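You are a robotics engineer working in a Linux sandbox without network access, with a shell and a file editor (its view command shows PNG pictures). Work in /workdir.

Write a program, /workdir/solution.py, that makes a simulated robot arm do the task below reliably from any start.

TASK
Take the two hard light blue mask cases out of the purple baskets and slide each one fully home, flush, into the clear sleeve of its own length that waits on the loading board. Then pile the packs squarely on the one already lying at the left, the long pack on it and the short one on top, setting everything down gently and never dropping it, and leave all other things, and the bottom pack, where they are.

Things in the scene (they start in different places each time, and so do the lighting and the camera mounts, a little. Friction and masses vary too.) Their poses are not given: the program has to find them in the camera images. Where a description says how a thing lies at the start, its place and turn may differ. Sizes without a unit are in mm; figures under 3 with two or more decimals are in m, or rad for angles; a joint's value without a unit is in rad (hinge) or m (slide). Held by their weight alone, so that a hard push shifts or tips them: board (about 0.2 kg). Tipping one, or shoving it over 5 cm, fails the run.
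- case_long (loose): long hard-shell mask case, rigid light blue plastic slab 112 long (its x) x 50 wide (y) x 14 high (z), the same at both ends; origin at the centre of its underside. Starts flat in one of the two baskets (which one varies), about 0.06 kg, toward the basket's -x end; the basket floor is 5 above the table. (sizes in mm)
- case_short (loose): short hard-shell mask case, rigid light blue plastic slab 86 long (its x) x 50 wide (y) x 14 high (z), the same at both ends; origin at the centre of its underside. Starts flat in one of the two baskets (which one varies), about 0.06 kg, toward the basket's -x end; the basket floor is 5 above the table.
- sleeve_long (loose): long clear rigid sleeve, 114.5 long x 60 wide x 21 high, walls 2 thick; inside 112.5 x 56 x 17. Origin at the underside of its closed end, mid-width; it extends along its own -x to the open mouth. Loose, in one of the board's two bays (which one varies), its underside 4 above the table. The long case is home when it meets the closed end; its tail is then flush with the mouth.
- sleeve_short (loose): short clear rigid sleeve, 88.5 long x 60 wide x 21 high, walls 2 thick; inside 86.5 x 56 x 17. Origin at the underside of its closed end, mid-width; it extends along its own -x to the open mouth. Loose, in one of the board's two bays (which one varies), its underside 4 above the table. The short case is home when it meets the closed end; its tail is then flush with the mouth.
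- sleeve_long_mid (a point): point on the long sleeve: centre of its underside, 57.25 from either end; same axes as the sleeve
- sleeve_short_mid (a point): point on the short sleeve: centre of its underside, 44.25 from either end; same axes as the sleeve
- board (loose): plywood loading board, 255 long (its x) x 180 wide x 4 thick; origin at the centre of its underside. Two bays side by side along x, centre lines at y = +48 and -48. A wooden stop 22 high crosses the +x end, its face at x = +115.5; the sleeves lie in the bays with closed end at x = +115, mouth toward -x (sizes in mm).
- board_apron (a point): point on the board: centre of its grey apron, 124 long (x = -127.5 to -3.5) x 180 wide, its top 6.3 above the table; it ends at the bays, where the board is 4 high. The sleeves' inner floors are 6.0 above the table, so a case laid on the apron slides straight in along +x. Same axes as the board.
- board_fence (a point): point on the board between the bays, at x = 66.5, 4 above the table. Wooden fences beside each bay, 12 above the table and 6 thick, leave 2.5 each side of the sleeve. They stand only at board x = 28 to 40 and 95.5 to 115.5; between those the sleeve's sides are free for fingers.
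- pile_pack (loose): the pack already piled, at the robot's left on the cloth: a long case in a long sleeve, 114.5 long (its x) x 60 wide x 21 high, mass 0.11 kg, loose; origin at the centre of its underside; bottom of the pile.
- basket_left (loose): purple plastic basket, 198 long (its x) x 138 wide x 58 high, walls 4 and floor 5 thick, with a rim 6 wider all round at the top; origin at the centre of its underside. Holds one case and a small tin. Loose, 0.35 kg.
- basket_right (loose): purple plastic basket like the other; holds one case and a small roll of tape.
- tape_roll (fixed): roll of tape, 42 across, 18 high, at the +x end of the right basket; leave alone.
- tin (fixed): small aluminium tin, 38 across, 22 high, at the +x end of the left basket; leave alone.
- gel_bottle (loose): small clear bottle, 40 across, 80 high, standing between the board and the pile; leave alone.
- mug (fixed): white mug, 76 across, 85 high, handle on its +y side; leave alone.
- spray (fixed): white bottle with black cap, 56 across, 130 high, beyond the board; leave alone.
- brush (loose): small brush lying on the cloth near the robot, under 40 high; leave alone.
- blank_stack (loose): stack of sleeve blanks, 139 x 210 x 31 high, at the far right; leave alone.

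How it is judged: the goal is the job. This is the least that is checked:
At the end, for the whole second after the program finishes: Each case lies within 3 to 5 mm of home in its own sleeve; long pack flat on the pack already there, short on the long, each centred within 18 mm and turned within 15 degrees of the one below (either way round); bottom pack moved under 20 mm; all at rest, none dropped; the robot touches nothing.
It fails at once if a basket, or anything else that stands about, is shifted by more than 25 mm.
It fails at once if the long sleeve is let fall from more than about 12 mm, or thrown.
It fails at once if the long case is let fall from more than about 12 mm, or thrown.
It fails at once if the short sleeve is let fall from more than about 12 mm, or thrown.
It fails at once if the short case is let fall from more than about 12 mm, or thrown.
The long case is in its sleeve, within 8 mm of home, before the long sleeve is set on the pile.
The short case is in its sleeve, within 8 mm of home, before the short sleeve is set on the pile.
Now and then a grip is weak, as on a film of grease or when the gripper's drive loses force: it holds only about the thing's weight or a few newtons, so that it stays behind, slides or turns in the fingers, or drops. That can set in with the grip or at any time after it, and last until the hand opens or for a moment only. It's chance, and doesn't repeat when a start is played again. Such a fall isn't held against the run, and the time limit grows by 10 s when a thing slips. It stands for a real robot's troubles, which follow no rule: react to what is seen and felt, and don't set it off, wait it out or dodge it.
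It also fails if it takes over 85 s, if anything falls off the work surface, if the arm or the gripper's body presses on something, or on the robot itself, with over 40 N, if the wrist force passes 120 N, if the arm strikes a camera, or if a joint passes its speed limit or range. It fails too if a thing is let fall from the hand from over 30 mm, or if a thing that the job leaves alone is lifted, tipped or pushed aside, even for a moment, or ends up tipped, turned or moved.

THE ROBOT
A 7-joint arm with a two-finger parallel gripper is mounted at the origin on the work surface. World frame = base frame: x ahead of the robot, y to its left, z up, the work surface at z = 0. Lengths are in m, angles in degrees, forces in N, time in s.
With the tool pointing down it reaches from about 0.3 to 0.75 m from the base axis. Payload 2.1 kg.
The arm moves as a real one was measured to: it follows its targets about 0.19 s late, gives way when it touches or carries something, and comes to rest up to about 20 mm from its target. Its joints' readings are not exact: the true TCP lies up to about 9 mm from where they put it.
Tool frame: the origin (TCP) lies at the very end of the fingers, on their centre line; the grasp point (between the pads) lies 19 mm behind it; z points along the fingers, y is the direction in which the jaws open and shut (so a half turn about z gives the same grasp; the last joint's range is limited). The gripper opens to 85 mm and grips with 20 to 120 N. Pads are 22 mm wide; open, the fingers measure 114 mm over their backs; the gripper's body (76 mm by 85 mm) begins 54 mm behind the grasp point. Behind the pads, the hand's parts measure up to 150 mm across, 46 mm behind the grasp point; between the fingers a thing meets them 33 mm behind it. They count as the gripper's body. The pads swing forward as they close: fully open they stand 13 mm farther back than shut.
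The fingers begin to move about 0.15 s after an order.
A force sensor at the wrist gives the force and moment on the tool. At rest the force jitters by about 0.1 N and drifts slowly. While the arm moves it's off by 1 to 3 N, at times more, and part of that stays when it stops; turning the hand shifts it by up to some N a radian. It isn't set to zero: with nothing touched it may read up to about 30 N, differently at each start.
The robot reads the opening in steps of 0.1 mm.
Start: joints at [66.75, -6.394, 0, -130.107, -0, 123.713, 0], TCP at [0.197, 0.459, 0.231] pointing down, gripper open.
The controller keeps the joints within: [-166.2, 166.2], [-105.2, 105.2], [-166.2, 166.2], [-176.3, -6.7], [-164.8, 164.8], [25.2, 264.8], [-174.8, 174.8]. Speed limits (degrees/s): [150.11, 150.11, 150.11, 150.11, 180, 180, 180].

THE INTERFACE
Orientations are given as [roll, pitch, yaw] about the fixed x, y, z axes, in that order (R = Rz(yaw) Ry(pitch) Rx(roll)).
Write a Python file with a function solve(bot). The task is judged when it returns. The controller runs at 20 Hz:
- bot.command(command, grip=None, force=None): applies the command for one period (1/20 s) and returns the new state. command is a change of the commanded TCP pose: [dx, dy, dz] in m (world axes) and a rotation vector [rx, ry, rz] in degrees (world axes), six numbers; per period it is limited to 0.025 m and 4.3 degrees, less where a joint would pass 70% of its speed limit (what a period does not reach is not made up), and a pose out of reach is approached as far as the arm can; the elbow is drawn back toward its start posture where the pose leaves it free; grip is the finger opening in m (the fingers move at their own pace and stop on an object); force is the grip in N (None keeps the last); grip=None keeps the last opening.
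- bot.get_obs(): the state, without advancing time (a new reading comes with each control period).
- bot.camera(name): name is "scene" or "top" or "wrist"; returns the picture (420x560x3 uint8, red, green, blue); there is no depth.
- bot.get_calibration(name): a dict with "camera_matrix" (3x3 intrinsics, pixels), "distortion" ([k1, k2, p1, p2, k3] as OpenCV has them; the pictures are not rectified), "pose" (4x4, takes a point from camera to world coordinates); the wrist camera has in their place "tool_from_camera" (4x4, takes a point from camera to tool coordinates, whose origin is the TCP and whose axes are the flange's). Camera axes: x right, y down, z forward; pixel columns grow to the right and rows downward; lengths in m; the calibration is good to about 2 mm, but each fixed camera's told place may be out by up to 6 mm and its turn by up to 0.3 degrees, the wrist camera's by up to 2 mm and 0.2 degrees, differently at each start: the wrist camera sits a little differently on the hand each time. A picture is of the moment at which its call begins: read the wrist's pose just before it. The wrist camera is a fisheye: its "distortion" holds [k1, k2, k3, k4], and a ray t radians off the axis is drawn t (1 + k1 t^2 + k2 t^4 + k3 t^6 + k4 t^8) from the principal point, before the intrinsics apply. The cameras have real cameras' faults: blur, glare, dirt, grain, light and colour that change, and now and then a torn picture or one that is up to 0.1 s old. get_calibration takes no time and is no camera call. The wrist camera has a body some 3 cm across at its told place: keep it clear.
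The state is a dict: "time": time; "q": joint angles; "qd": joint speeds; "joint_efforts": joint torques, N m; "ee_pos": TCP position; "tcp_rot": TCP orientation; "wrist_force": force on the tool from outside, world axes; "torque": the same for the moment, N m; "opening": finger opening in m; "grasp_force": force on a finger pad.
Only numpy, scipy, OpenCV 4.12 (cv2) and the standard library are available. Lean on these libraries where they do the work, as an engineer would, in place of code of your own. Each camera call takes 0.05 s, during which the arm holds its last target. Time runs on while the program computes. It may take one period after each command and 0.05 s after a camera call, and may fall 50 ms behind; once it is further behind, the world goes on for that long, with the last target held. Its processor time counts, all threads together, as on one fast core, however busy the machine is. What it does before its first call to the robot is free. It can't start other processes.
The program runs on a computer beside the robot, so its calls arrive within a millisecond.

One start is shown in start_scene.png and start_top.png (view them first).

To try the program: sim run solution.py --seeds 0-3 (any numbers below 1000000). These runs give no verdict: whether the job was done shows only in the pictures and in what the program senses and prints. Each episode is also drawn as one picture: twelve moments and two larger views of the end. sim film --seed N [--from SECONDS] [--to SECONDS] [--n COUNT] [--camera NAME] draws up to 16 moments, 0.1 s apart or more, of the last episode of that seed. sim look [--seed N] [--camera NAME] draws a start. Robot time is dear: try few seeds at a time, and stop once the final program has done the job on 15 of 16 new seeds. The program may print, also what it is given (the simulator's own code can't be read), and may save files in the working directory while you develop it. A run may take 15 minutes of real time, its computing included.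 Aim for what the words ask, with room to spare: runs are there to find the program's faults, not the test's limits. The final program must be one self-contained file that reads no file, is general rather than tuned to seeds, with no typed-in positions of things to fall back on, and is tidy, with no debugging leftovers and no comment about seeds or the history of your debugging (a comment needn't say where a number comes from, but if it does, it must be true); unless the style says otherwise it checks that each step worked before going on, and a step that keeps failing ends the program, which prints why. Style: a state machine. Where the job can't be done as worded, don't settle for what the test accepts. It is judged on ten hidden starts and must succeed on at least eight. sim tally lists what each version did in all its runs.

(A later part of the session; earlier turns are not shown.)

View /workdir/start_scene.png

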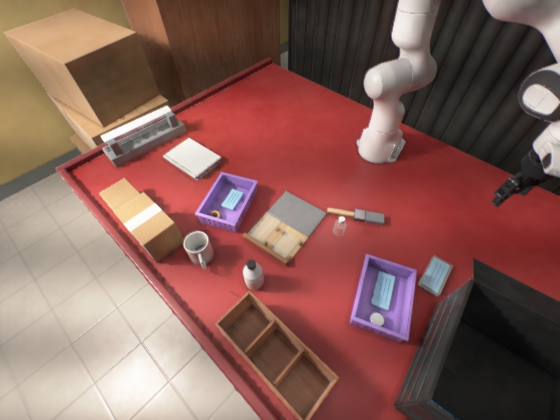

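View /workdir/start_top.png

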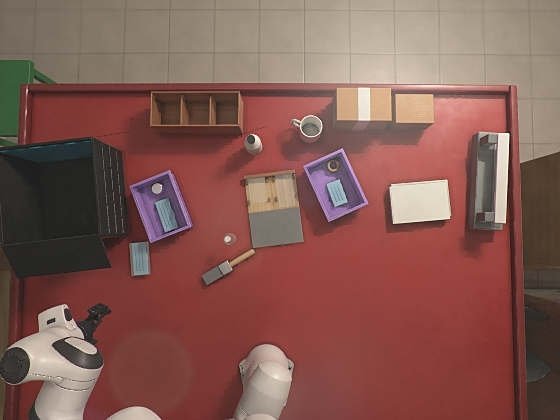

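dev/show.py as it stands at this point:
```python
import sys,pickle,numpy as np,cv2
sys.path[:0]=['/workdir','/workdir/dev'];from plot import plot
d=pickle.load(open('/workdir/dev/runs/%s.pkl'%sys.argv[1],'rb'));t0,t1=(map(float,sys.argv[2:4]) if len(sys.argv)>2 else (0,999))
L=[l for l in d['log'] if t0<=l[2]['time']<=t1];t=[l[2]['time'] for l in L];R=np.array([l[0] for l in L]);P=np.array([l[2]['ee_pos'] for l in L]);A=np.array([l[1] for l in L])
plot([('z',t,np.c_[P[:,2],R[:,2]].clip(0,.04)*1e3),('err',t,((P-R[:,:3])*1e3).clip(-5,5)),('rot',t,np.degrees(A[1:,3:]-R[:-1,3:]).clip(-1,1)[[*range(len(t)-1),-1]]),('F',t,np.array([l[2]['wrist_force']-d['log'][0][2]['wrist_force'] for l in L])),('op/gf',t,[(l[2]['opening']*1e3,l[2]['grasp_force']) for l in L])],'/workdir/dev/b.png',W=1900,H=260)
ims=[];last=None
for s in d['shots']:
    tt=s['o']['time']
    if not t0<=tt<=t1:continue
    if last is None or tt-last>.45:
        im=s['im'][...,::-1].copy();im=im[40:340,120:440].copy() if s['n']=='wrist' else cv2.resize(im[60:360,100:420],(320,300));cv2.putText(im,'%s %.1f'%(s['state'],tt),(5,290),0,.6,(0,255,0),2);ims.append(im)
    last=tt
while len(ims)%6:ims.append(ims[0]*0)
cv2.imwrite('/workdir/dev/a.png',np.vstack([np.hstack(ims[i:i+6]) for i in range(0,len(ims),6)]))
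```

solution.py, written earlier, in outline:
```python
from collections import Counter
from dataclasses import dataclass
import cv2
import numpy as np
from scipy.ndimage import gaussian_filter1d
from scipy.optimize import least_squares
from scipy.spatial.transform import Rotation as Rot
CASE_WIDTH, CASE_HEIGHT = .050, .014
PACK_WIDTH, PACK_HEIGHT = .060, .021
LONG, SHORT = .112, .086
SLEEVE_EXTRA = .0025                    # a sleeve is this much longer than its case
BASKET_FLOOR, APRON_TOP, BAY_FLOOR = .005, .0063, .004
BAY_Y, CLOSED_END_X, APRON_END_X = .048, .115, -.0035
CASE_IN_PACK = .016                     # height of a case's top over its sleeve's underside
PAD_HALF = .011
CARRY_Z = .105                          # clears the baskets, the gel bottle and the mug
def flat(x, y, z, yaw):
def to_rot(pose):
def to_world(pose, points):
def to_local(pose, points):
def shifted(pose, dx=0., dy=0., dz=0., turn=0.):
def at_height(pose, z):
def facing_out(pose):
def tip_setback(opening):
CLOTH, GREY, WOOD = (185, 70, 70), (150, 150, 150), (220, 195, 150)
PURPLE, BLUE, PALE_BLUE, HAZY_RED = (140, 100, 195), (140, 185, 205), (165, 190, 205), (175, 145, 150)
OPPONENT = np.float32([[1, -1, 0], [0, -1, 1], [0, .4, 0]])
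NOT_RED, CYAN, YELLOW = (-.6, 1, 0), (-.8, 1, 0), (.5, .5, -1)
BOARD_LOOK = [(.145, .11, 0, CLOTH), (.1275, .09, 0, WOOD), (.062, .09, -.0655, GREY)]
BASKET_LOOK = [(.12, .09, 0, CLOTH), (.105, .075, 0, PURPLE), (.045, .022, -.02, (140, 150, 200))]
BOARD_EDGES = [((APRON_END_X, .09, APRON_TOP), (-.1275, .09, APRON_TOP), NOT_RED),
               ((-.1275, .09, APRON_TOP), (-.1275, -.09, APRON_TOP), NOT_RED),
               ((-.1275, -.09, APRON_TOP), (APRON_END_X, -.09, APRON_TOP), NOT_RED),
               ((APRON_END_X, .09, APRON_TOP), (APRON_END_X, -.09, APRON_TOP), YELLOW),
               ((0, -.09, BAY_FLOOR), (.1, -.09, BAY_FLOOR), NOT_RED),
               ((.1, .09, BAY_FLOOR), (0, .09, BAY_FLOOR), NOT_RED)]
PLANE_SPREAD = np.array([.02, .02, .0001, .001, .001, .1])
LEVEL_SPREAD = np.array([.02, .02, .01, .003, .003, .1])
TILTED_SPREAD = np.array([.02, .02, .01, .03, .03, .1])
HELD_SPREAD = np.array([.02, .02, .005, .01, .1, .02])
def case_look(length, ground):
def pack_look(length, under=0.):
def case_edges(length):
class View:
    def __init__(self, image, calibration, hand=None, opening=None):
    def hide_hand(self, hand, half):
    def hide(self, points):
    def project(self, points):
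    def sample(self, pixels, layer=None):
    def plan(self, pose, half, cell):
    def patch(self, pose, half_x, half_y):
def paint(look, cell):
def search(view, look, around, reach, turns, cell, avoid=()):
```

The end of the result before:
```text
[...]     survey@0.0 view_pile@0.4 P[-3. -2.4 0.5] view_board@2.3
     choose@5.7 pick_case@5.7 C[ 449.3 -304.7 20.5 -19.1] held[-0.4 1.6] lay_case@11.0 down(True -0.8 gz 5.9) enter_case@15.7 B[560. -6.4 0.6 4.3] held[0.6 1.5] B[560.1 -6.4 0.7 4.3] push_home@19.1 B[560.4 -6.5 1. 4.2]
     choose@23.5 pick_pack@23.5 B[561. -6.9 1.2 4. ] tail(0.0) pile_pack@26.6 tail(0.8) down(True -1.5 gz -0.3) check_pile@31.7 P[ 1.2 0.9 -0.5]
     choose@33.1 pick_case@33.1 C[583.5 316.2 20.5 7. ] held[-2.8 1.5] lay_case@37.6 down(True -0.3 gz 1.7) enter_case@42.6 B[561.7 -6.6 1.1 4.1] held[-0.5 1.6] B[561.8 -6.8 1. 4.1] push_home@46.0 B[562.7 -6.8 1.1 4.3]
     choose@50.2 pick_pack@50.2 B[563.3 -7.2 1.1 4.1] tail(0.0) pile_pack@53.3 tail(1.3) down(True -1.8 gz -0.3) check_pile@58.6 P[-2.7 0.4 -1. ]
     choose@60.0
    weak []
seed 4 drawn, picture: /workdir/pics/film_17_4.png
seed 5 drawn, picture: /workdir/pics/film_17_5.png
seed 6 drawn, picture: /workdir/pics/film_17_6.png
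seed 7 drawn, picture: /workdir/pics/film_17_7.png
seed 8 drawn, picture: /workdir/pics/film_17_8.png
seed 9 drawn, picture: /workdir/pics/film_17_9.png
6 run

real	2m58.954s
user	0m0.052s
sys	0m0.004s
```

```bash
cd /workdir; python3 dev/show.py 9780 30 65; sim film --seed 7 --from 33 --to 37 --n 6 --camera scene
```

View /workdir/dev/b.png

View /workdir/dev/a.png

View /workdir/pics/film_17_7.png

```text
picture: /workdir/pics/part_1_7.png
```

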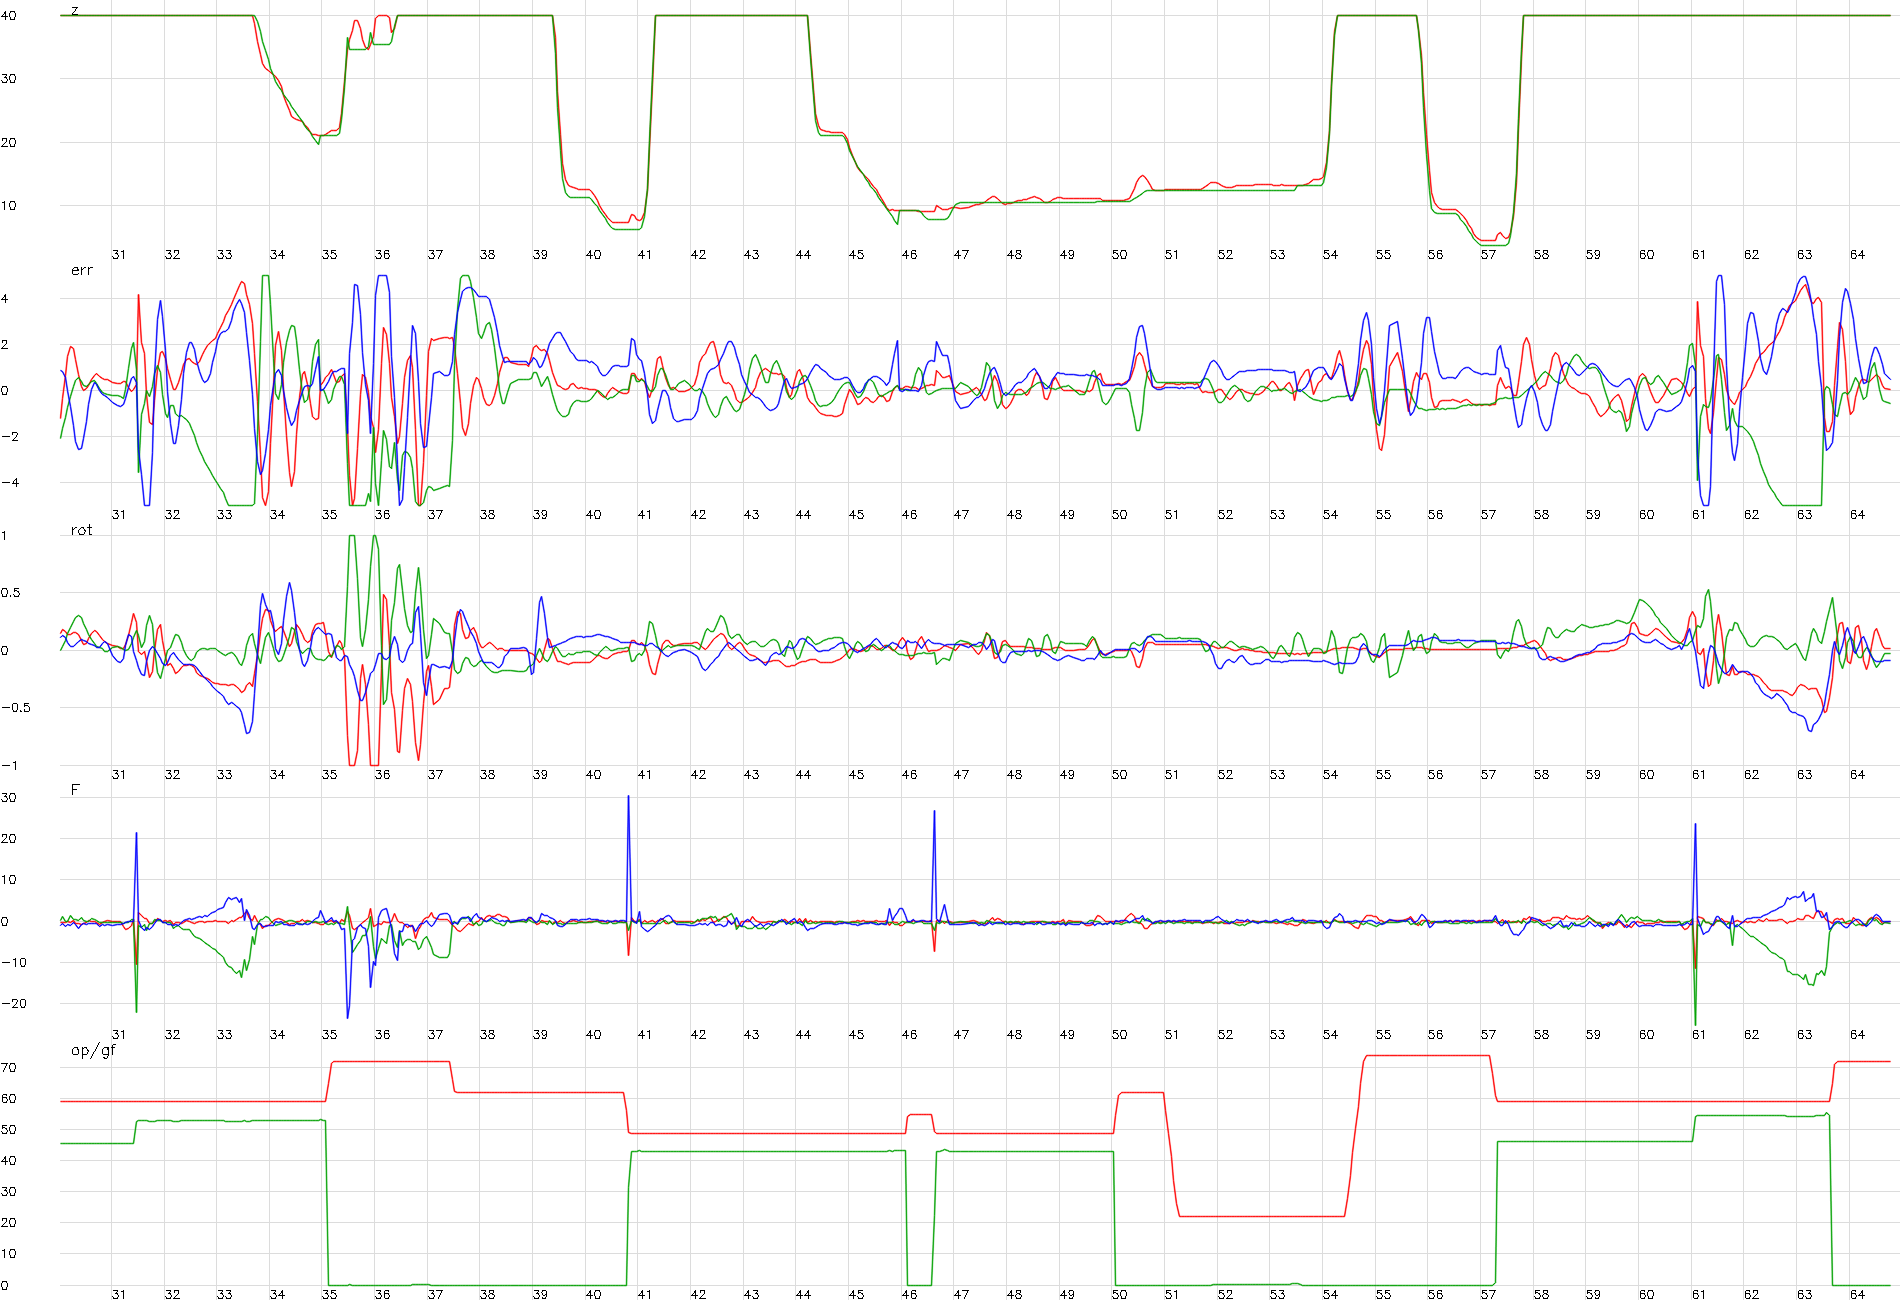

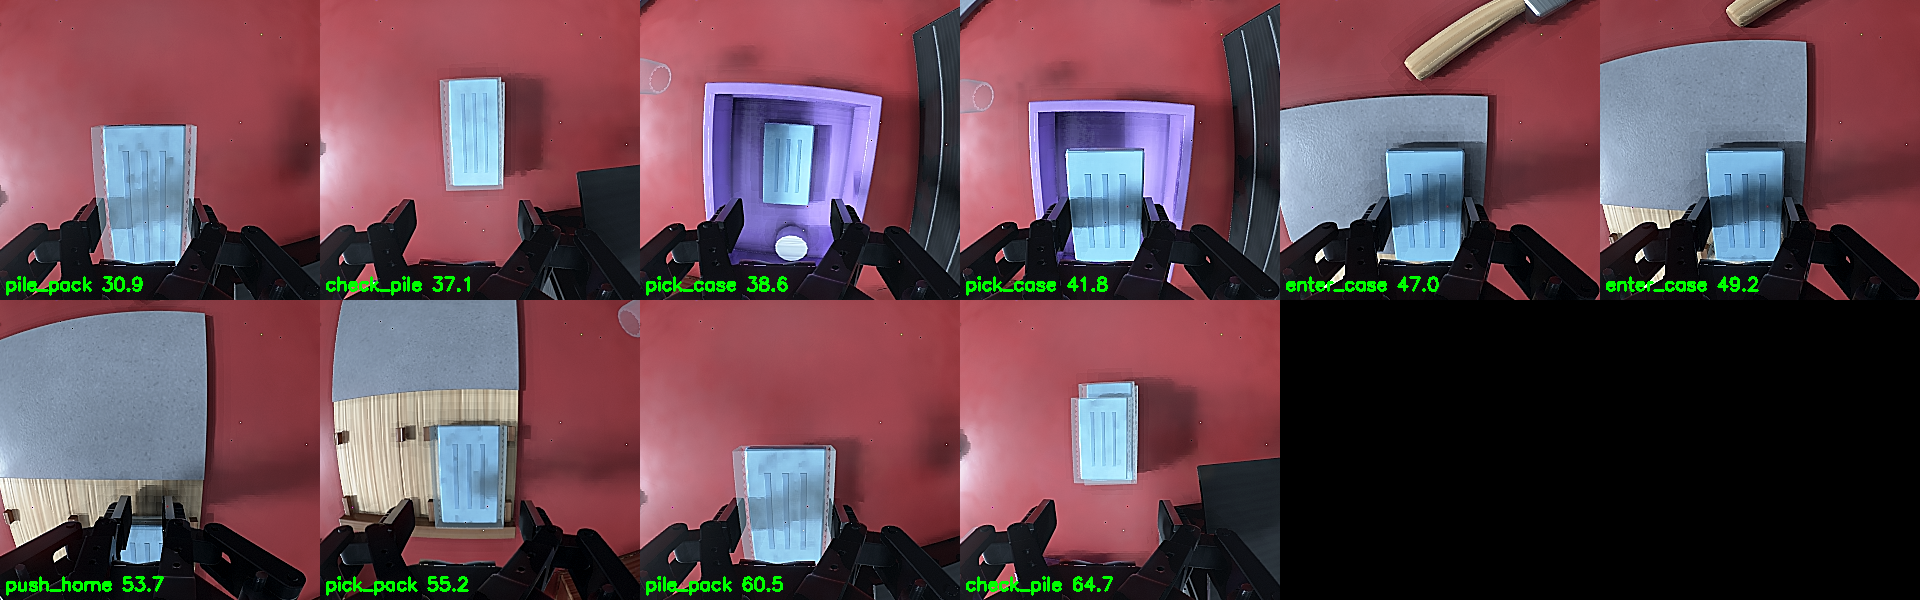

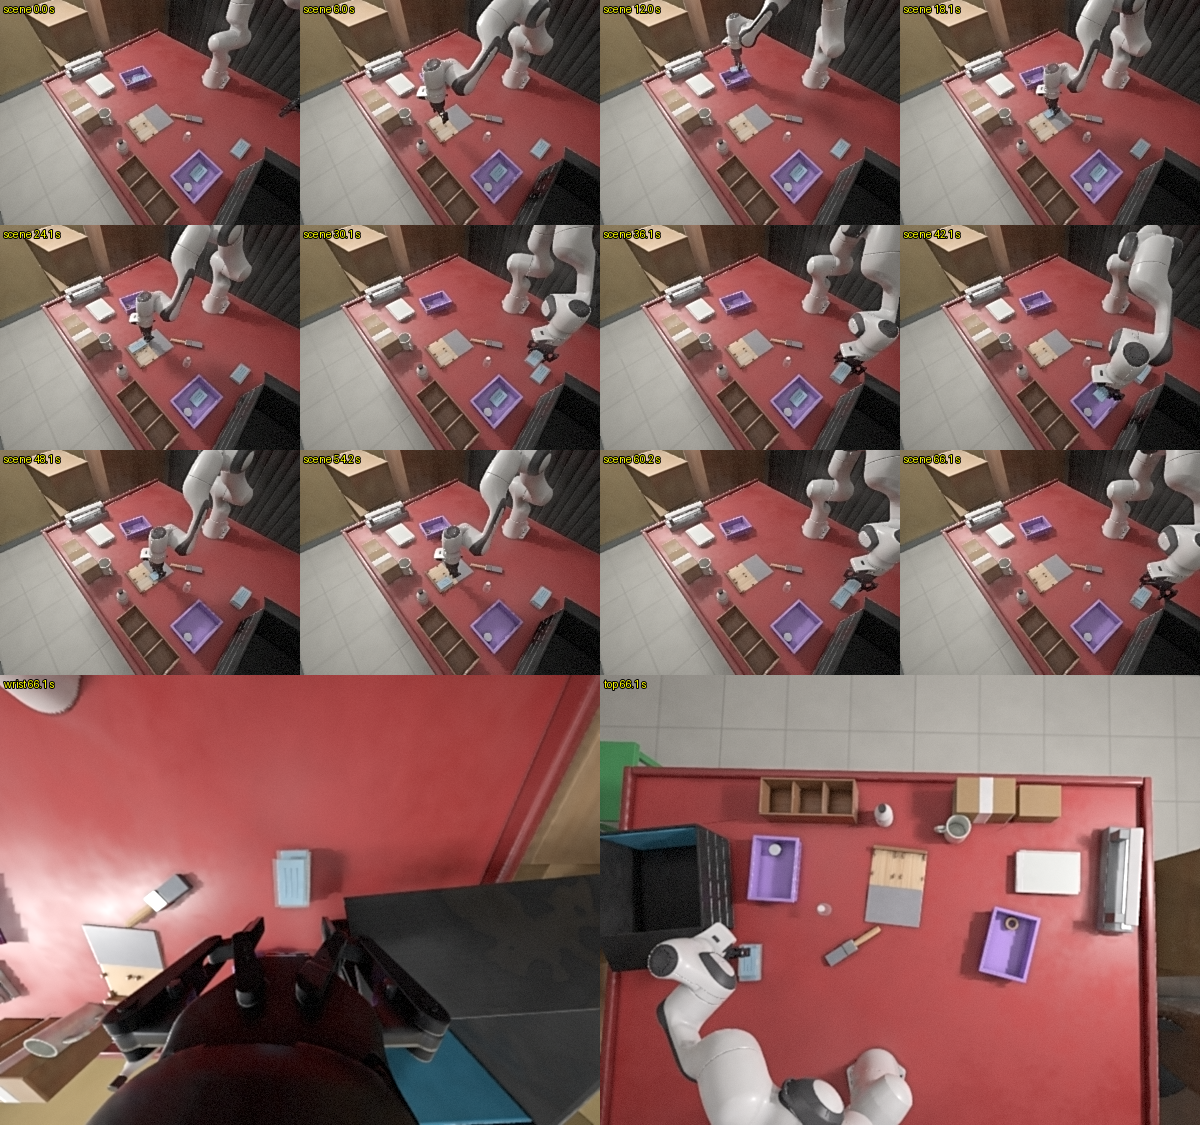

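```bash
cd /workdir; python3 -c "
import pickle,glob,numpy as np
from solution import *
np.set_printoptions(precision=2,suppress=True,linewidth=200)
d=pickle.load(open('dev/runs/9780.pkl','rb'));L=d['log'];o0=[l[2] for l in L if l[2]['time']>30.8][0]
for l in L:
  o=l[2];f=o['wrist_force']-o0['wrist_force'];m=o['torque']-o0['torque']
  if np.linalg.norm(f)>7 and 31<o['time']<38 or np.linalg.norm(f)>12 and o['time']>60:print('%.2f'%o['time'],o['ee_pos']*1e3,'yaw %.0f'%np.degrees(l[1][5]),f,m,'r',np.cross(f,m)/(f@f)*1e3,o['q'].round())
for fn in glob.glob('dev/runs/*.pkl'):print(fn,pickle.load(open(fn,'rb'))['shots'][-1]['pile']*[1e3,1e3,1e3,0,0,57.3])
s=[s for s in d['shots'] if s['state']=='check_pile'];v=[s for s in d['shots'] if s['state']=='view_pile'][0]
cv2.imwrite('dev/a.png',np.vstack([np.hstack([d['shots'][0]['im'],v['im']]),np.hstack([s[0]['im'],s[-1]['im']])])[...,::-1])
"
```

View /workdir/dev/a.png

View /workdir/pics/part_1_7.png

```text
31.48 [343.5  419.26  96.52] yaw 0 [-10.23 -21.81  22.27] [-4.24  2.49  0.59] r [ -63.48  -82.17 -109.61] [  38.   13.   13. -129.   -5.  142.   53.]
32.98 [350.4  412.86  64.55] yaw 0 [ 0.51 -6.64  3.19] [-1.11 -0.05 -0.06] r [  10.34  -64.45 -135.78] [  43.   16.    7. -129.   -5.  145.   52.]
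33.02 [350.64 412.76  63.52] yaw 0 [ 0.14 -7.28  3.68] [-1.18 -0.05 -0.07] r [  10.07  -64.99 -128.82] [  43.   16.    7. -129.   -5.  145.   52.]
33.08 [350.91 412.61  62.34] yaw 0 [ 0.23 -7.82  3.8 ] [-1.24 -0.07 -0.07] r [  10.42  -62.27 -128.87] [  43.   17.    7. -129.   -5.  146.   52.]
33.12 [351.19 412.46  60.94] yaw 0 [ 0.15 -8.47  4.11] [-1.32 -0.1  -0.07] r [  11.88  -61.05 -126.14] [  43.   17.    7. -129.   -5.  146.   52.]
33.17 [351.49 412.27  59.44] yaw 0 [ 0.16 -9.6   5.36] [-1.48 -0.03 -0.07] r [   6.75  -65.5  -117.65] [  43.   17.    6. -129.   -5.  146.   52.]
33.23 [351.73 411.98  58.07] yaw 0 [ -0.21 -10.58   6.47] [-1.56  0.01 -0.05] r [   3.14  -65.59 -107.08] [  43.   17.    6. -129.   -5.  146.   52.]
33.27 [352.01 411.68  56.93] yaw -0 [  0.41 -10.97   6.1 ] [-1.58 -0.04 -0.07] r [   6.49  -61.04 -110.14] [  43.   17.    6. -129.   -5.  146.   52.]
33.33 [352.25 411.41  55.81] yaw -0 [  0.31 -11.65   6.27] [-1.69 -0.04 -0.08] r [   6.87  -60.54 -112.83] [  43.   17.    6. -129.   -5.  146.   52.]
33.38 [352.59 411.07  54.63] yaw -0 [  0.6  -12.25   6.45] [-1.76 -0.06 -0.1 ] r [   8.7   -58.78 -112.47] [  44.   17.    6. -129.   -5.  147.   52.]
33.42 [352.9  410.68  53.31] yaw -0 [  1.26 -11.72   5.32] [-1.71 -0.2  -0.15] r [  16.76  -53.19 -121.15] [  44.   18.    6. -129.   -5.  147.   52.]
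33.48 [353.1  410.3   51.65] yaw -0 [  1.24 -13.22   6.32] [-1.93 -0.2  -0.14] r [  14.06  -55.74 -119.29] [  44.   18.    5. -129.   -5.  147.   52.]
33.52 [353.02 410.08  49.77] yaw -0 [ 2.27 -8.98  0.82] [-1.49 -0.32 -0.14] r [  17.32  -10.55 -163.58] [  44.   18.    5. -129.   -5.  147.   52.]
33.58 [352.59 410.23  47.42] yaw -0 [  2.6  -11.74   3.5 ] [-1.87 -0.4  -0.21] r [  24.78  -38.1  -146.2 ] [  44.   18.    5. -129.   -5.  147.   52.]
33.62 [352.16 410.36  44.68] yaw -0 [ 1.   -9.06  2.24] [-1.41 -0.16 -0.02] r [   6.27  -35.69 -147.36] [  44.   19.    5. -129.   -5.  148.   52.]
35.48 [345.97 417.34  34.58] yaw 0 [  2.74   3.94 -22.87] [-0.75 -0.24 -0.14] r [-11.02  32.26   4.23] [  48.   20.    3. -128.   -3.  148.   51.]
35.52 [342.23 412.3   36.17] yaw 0 [  1.66  -0.68 -19.62] [-1.3  -0.24 -0.11] r [-12.1   66.14  -3.31] [  48.   20.    3. -129.   -3.  147.   51.]
35.58 [340.45 409.28  37.51] yaw 0 [-1.51 -7.23 -3.94] [-1.57  0.2   0.03] r [   8.43   88.94 -166.32] [  48.   19.    3. -129.   -3.  146.   51.]
35.62 [341.24 408.28  39.17] yaw 0 [-1.7  -6.45 -3.54] [-1.54  0.32  0.06] r [  13.29   97.6  -184.12] [  48.   19.    2. -129.   -3.  146.   51.]
35.92 [344.82 412.49  35.4 ] yaw 0 [  3.3    1.48 -15.46] [-0.84 -0.46 -0.18] r [-29.    53.76  -1.03] [  48.   20.    2. -129.   -3.  148.   51.]
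35.98 [343.19 410.84  36.57] yaw 0 [-0.97 -5.69 -9.12] [-1.44  0.08 -0.03] r [  7.36 112.23 -70.76] [  48.   20.    2. -129.   -3.  147.   51.]
36.02 [342.08 408.42  39.53] yaw 0 [-0.75 -8.64 -9.93] [-2.3   0.18 -0.  ] r [  10.05  131.33 -115.08] [  48.   19.    2. -129.   -3.  146.   50.]
36.38 [343.65 410.21  37.82] yaw 0 [ 2.17 -4.28 -7.06] [-1.42 -0.3  -0.15] r [-19.71 142.28 -92.26] [  48.   19.    2. -130.   -2.  149.   50.]
36.42 [342.51 408.58  40.15] yaw 1 [ 0.42 -6.06 -8.85] [-1.67 -0.   -0.08] r [  3.87 128.53 -87.75] [  48.   19.    2. -130.   -2.  148.   50.]
37.12 [390.02 414.48 114.19] yaw 0 [ 1.16 -7.83 -0.07] [-1.96 -0.12 -0.07] r [   8.58    3.47 -247.02] [  47.   15.    0. -122.   -1.  136.   46.]
37.23 [390.1  414.57 114.26] yaw 0 [ 0.7  -8.45  2.28] [-1.75 -0.08 -0.06] r [   8.47  -51.4  -192.85] [  47.   15.    0. -122.   -1.  137.   46.]
37.33 [390.14 414.67 114.09] yaw 0 [ 0.77 -8.38  2.65] [-1.69 -0.13 -0.1 ] r [  15.06  -56.6  -183.33] [  47.   14.    0. -122.   -1.  137.   46.]
37.38 [390.15 414.67 114.08] yaw 0 [ 0.74 -8.39  2.65] [-1.72 -0.11 -0.09] r [  13.31  -57.59 -185.93] [  47.   14.    0. -122.   -1.  137.   46.]
37.42 [390.24 414.63 114.12] yaw 0 [ 0.15 -7.39  2.21] [-1.52 -0.   -0.07] r [   8.34  -56.33 -189.  ] [  47.   14.    0. -122.   -1.  137.   46.]
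61.08 [343.42 419.68  96.81] yaw 1 [-11.15 -24.85  24.39] [-4.61  2.7   0.65] r [ -61.34  -78.73 -108.25] [  40.   12.   11. -129.   -4.  142.   52.]
62.83 [351.82 412.07  58.89] yaw 0 [ -0.29 -11.92   6.46] [-1.73  0.02 -0.05] r [   2.67  -60.93 -112.41] [  45.   17.    5. -129.   -4.  146.   52.]
62.88 [352.07 411.72  57.62] yaw -0 [  0.19 -11.82   6.12] [-1.69 -0.05 -0.09] r [   7.7   -58.32 -112.93] [  45.   17.    5. -129.   -4.  146.   52.]
62.92 [352.21 411.47  56.63] yaw -0 [  0.1  -12.53   6.59] [-1.82 -0.04 -0.1 ] r [   7.4   -59.64 -113.53] [  45.   17.    5. -129.   -4.  146.   52.]
62.98 [352.39 411.35  55.95] yaw -0 [  0.37 -12.56   6.66] [-1.81 -0.09 -0.13] r [  10.95  -59.5  -112.83] [  45.   17.    5. -129.   -4.  146.   51.]
63.02 [352.58 411.29  55.41] yaw -0 [  0.82 -12.67   6.61] [-1.85 -0.13 -0.16] r [  14.31  -58.94 -114.75] [  45.   17.    5. -129.   -4.  146.   51.]
63.08 [352.84 411.21  54.89] yaw -0 [  0.58 -13.02   6.8 ] [-1.88 -0.15 -0.14] r [  13.13  -58.84 -113.88] [  45.   17.    5. -129.   -4.  147.   51.]
63.12 [353.07 411.02  54.27] yaw -0 [  0.71 -13.7    8.04] [-1.92 -0.15 -0.17] r [  14.01  -60.6  -104.5 ] [  45.   17.    5. -129.   -4.  147.   51.]
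63.17 [353.17 410.88  53.7 ] yaw -0 [  1.59 -12.59   5.47] [-1.93 -0.31 -0.19] r [  21.33  -53.61 -129.52] [  45.   18.    4. -129.   -4.  147.   51.]
63.23 [352.8  410.63  52.64] yaw -0 [  1.64 -14.94   6.34] [-2.17 -0.3  -0.2 ] r [  18.63  -50.52 -123.83] [  45.   18.    4. -129.   -4.  147.   51.]
63.27 [352.42 410.39  51.34] yaw -0 [  1.2  -15.05   6.6 ] [-2.21 -0.27 -0.18] r [  16.34  -52.92 -123.67] [  45.   18.    4. -129.   -4.  147.   51.]
63.33 [352.4  410.21  50.13] yaw -0 [  0.95 -15.19   7.52] [-2.18 -0.14 -0.11] r [   9.62  -56.45 -115.17] [  45.   18.    4. -129.   -4.  147.   51.]
63.38 [352.61 410.21  48.79] yaw -0 [  2.52 -12.41   3.2 ] [-2.  -0.4 -0.2] r [  21.84  -34.48 -151.  ] [  45.   18.    4. -129.   -4.  147.   51.]
63.42 [352.67 410.18  47.  ] yaw -0 [  2.67 -12.71   3.44] [-1.99 -0.44 -0.2 ] r [  22.61  -35.01 -146.97] [  46.   18.    4. -129.   -4.  147.   51.]
63.52 [351.27 410.18  43.46] yaw -0 [  1.25 -12.85   2.  ] [-2.08 -0.25 -0.11] r [  11.03  -23.56 -158.37] [  46.   19.    4. -129.   -4.  148.   51.]
dev/runs/5477.pkl [361.82 364.44  43.53   0.     0.     7.06]
dev/runs/2378.pkl [422.37 334.41  41.35   0.     0.     9.56]
dev/runs/1350.pkl [371.81 396.84  42.53   0.     0.     6.15]
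dev/runs/1346.pkl [411.96 390.37  42.83   0.     0.    49.03]
dev/runs/1818.pkl [377.72 283.68  43.3    0.     0.    10.15]
dev/runs/6409.pkl [311.2  309.91  43.42   0.     0.    34.03]
dev/runs/6878.pkl [436.65 297.84  44.09   0.     0.   -17.27]
dev/runs/9780.pkl [347.86 418.52  43.46   0.     0.     0.46]
dev/runs/3017.pkl [439.6  290.02  44.54   0.     0.    40.25]
dev/runs/6112.pkl [374.28 386.78  42.5    0.     0.    17.26]
```

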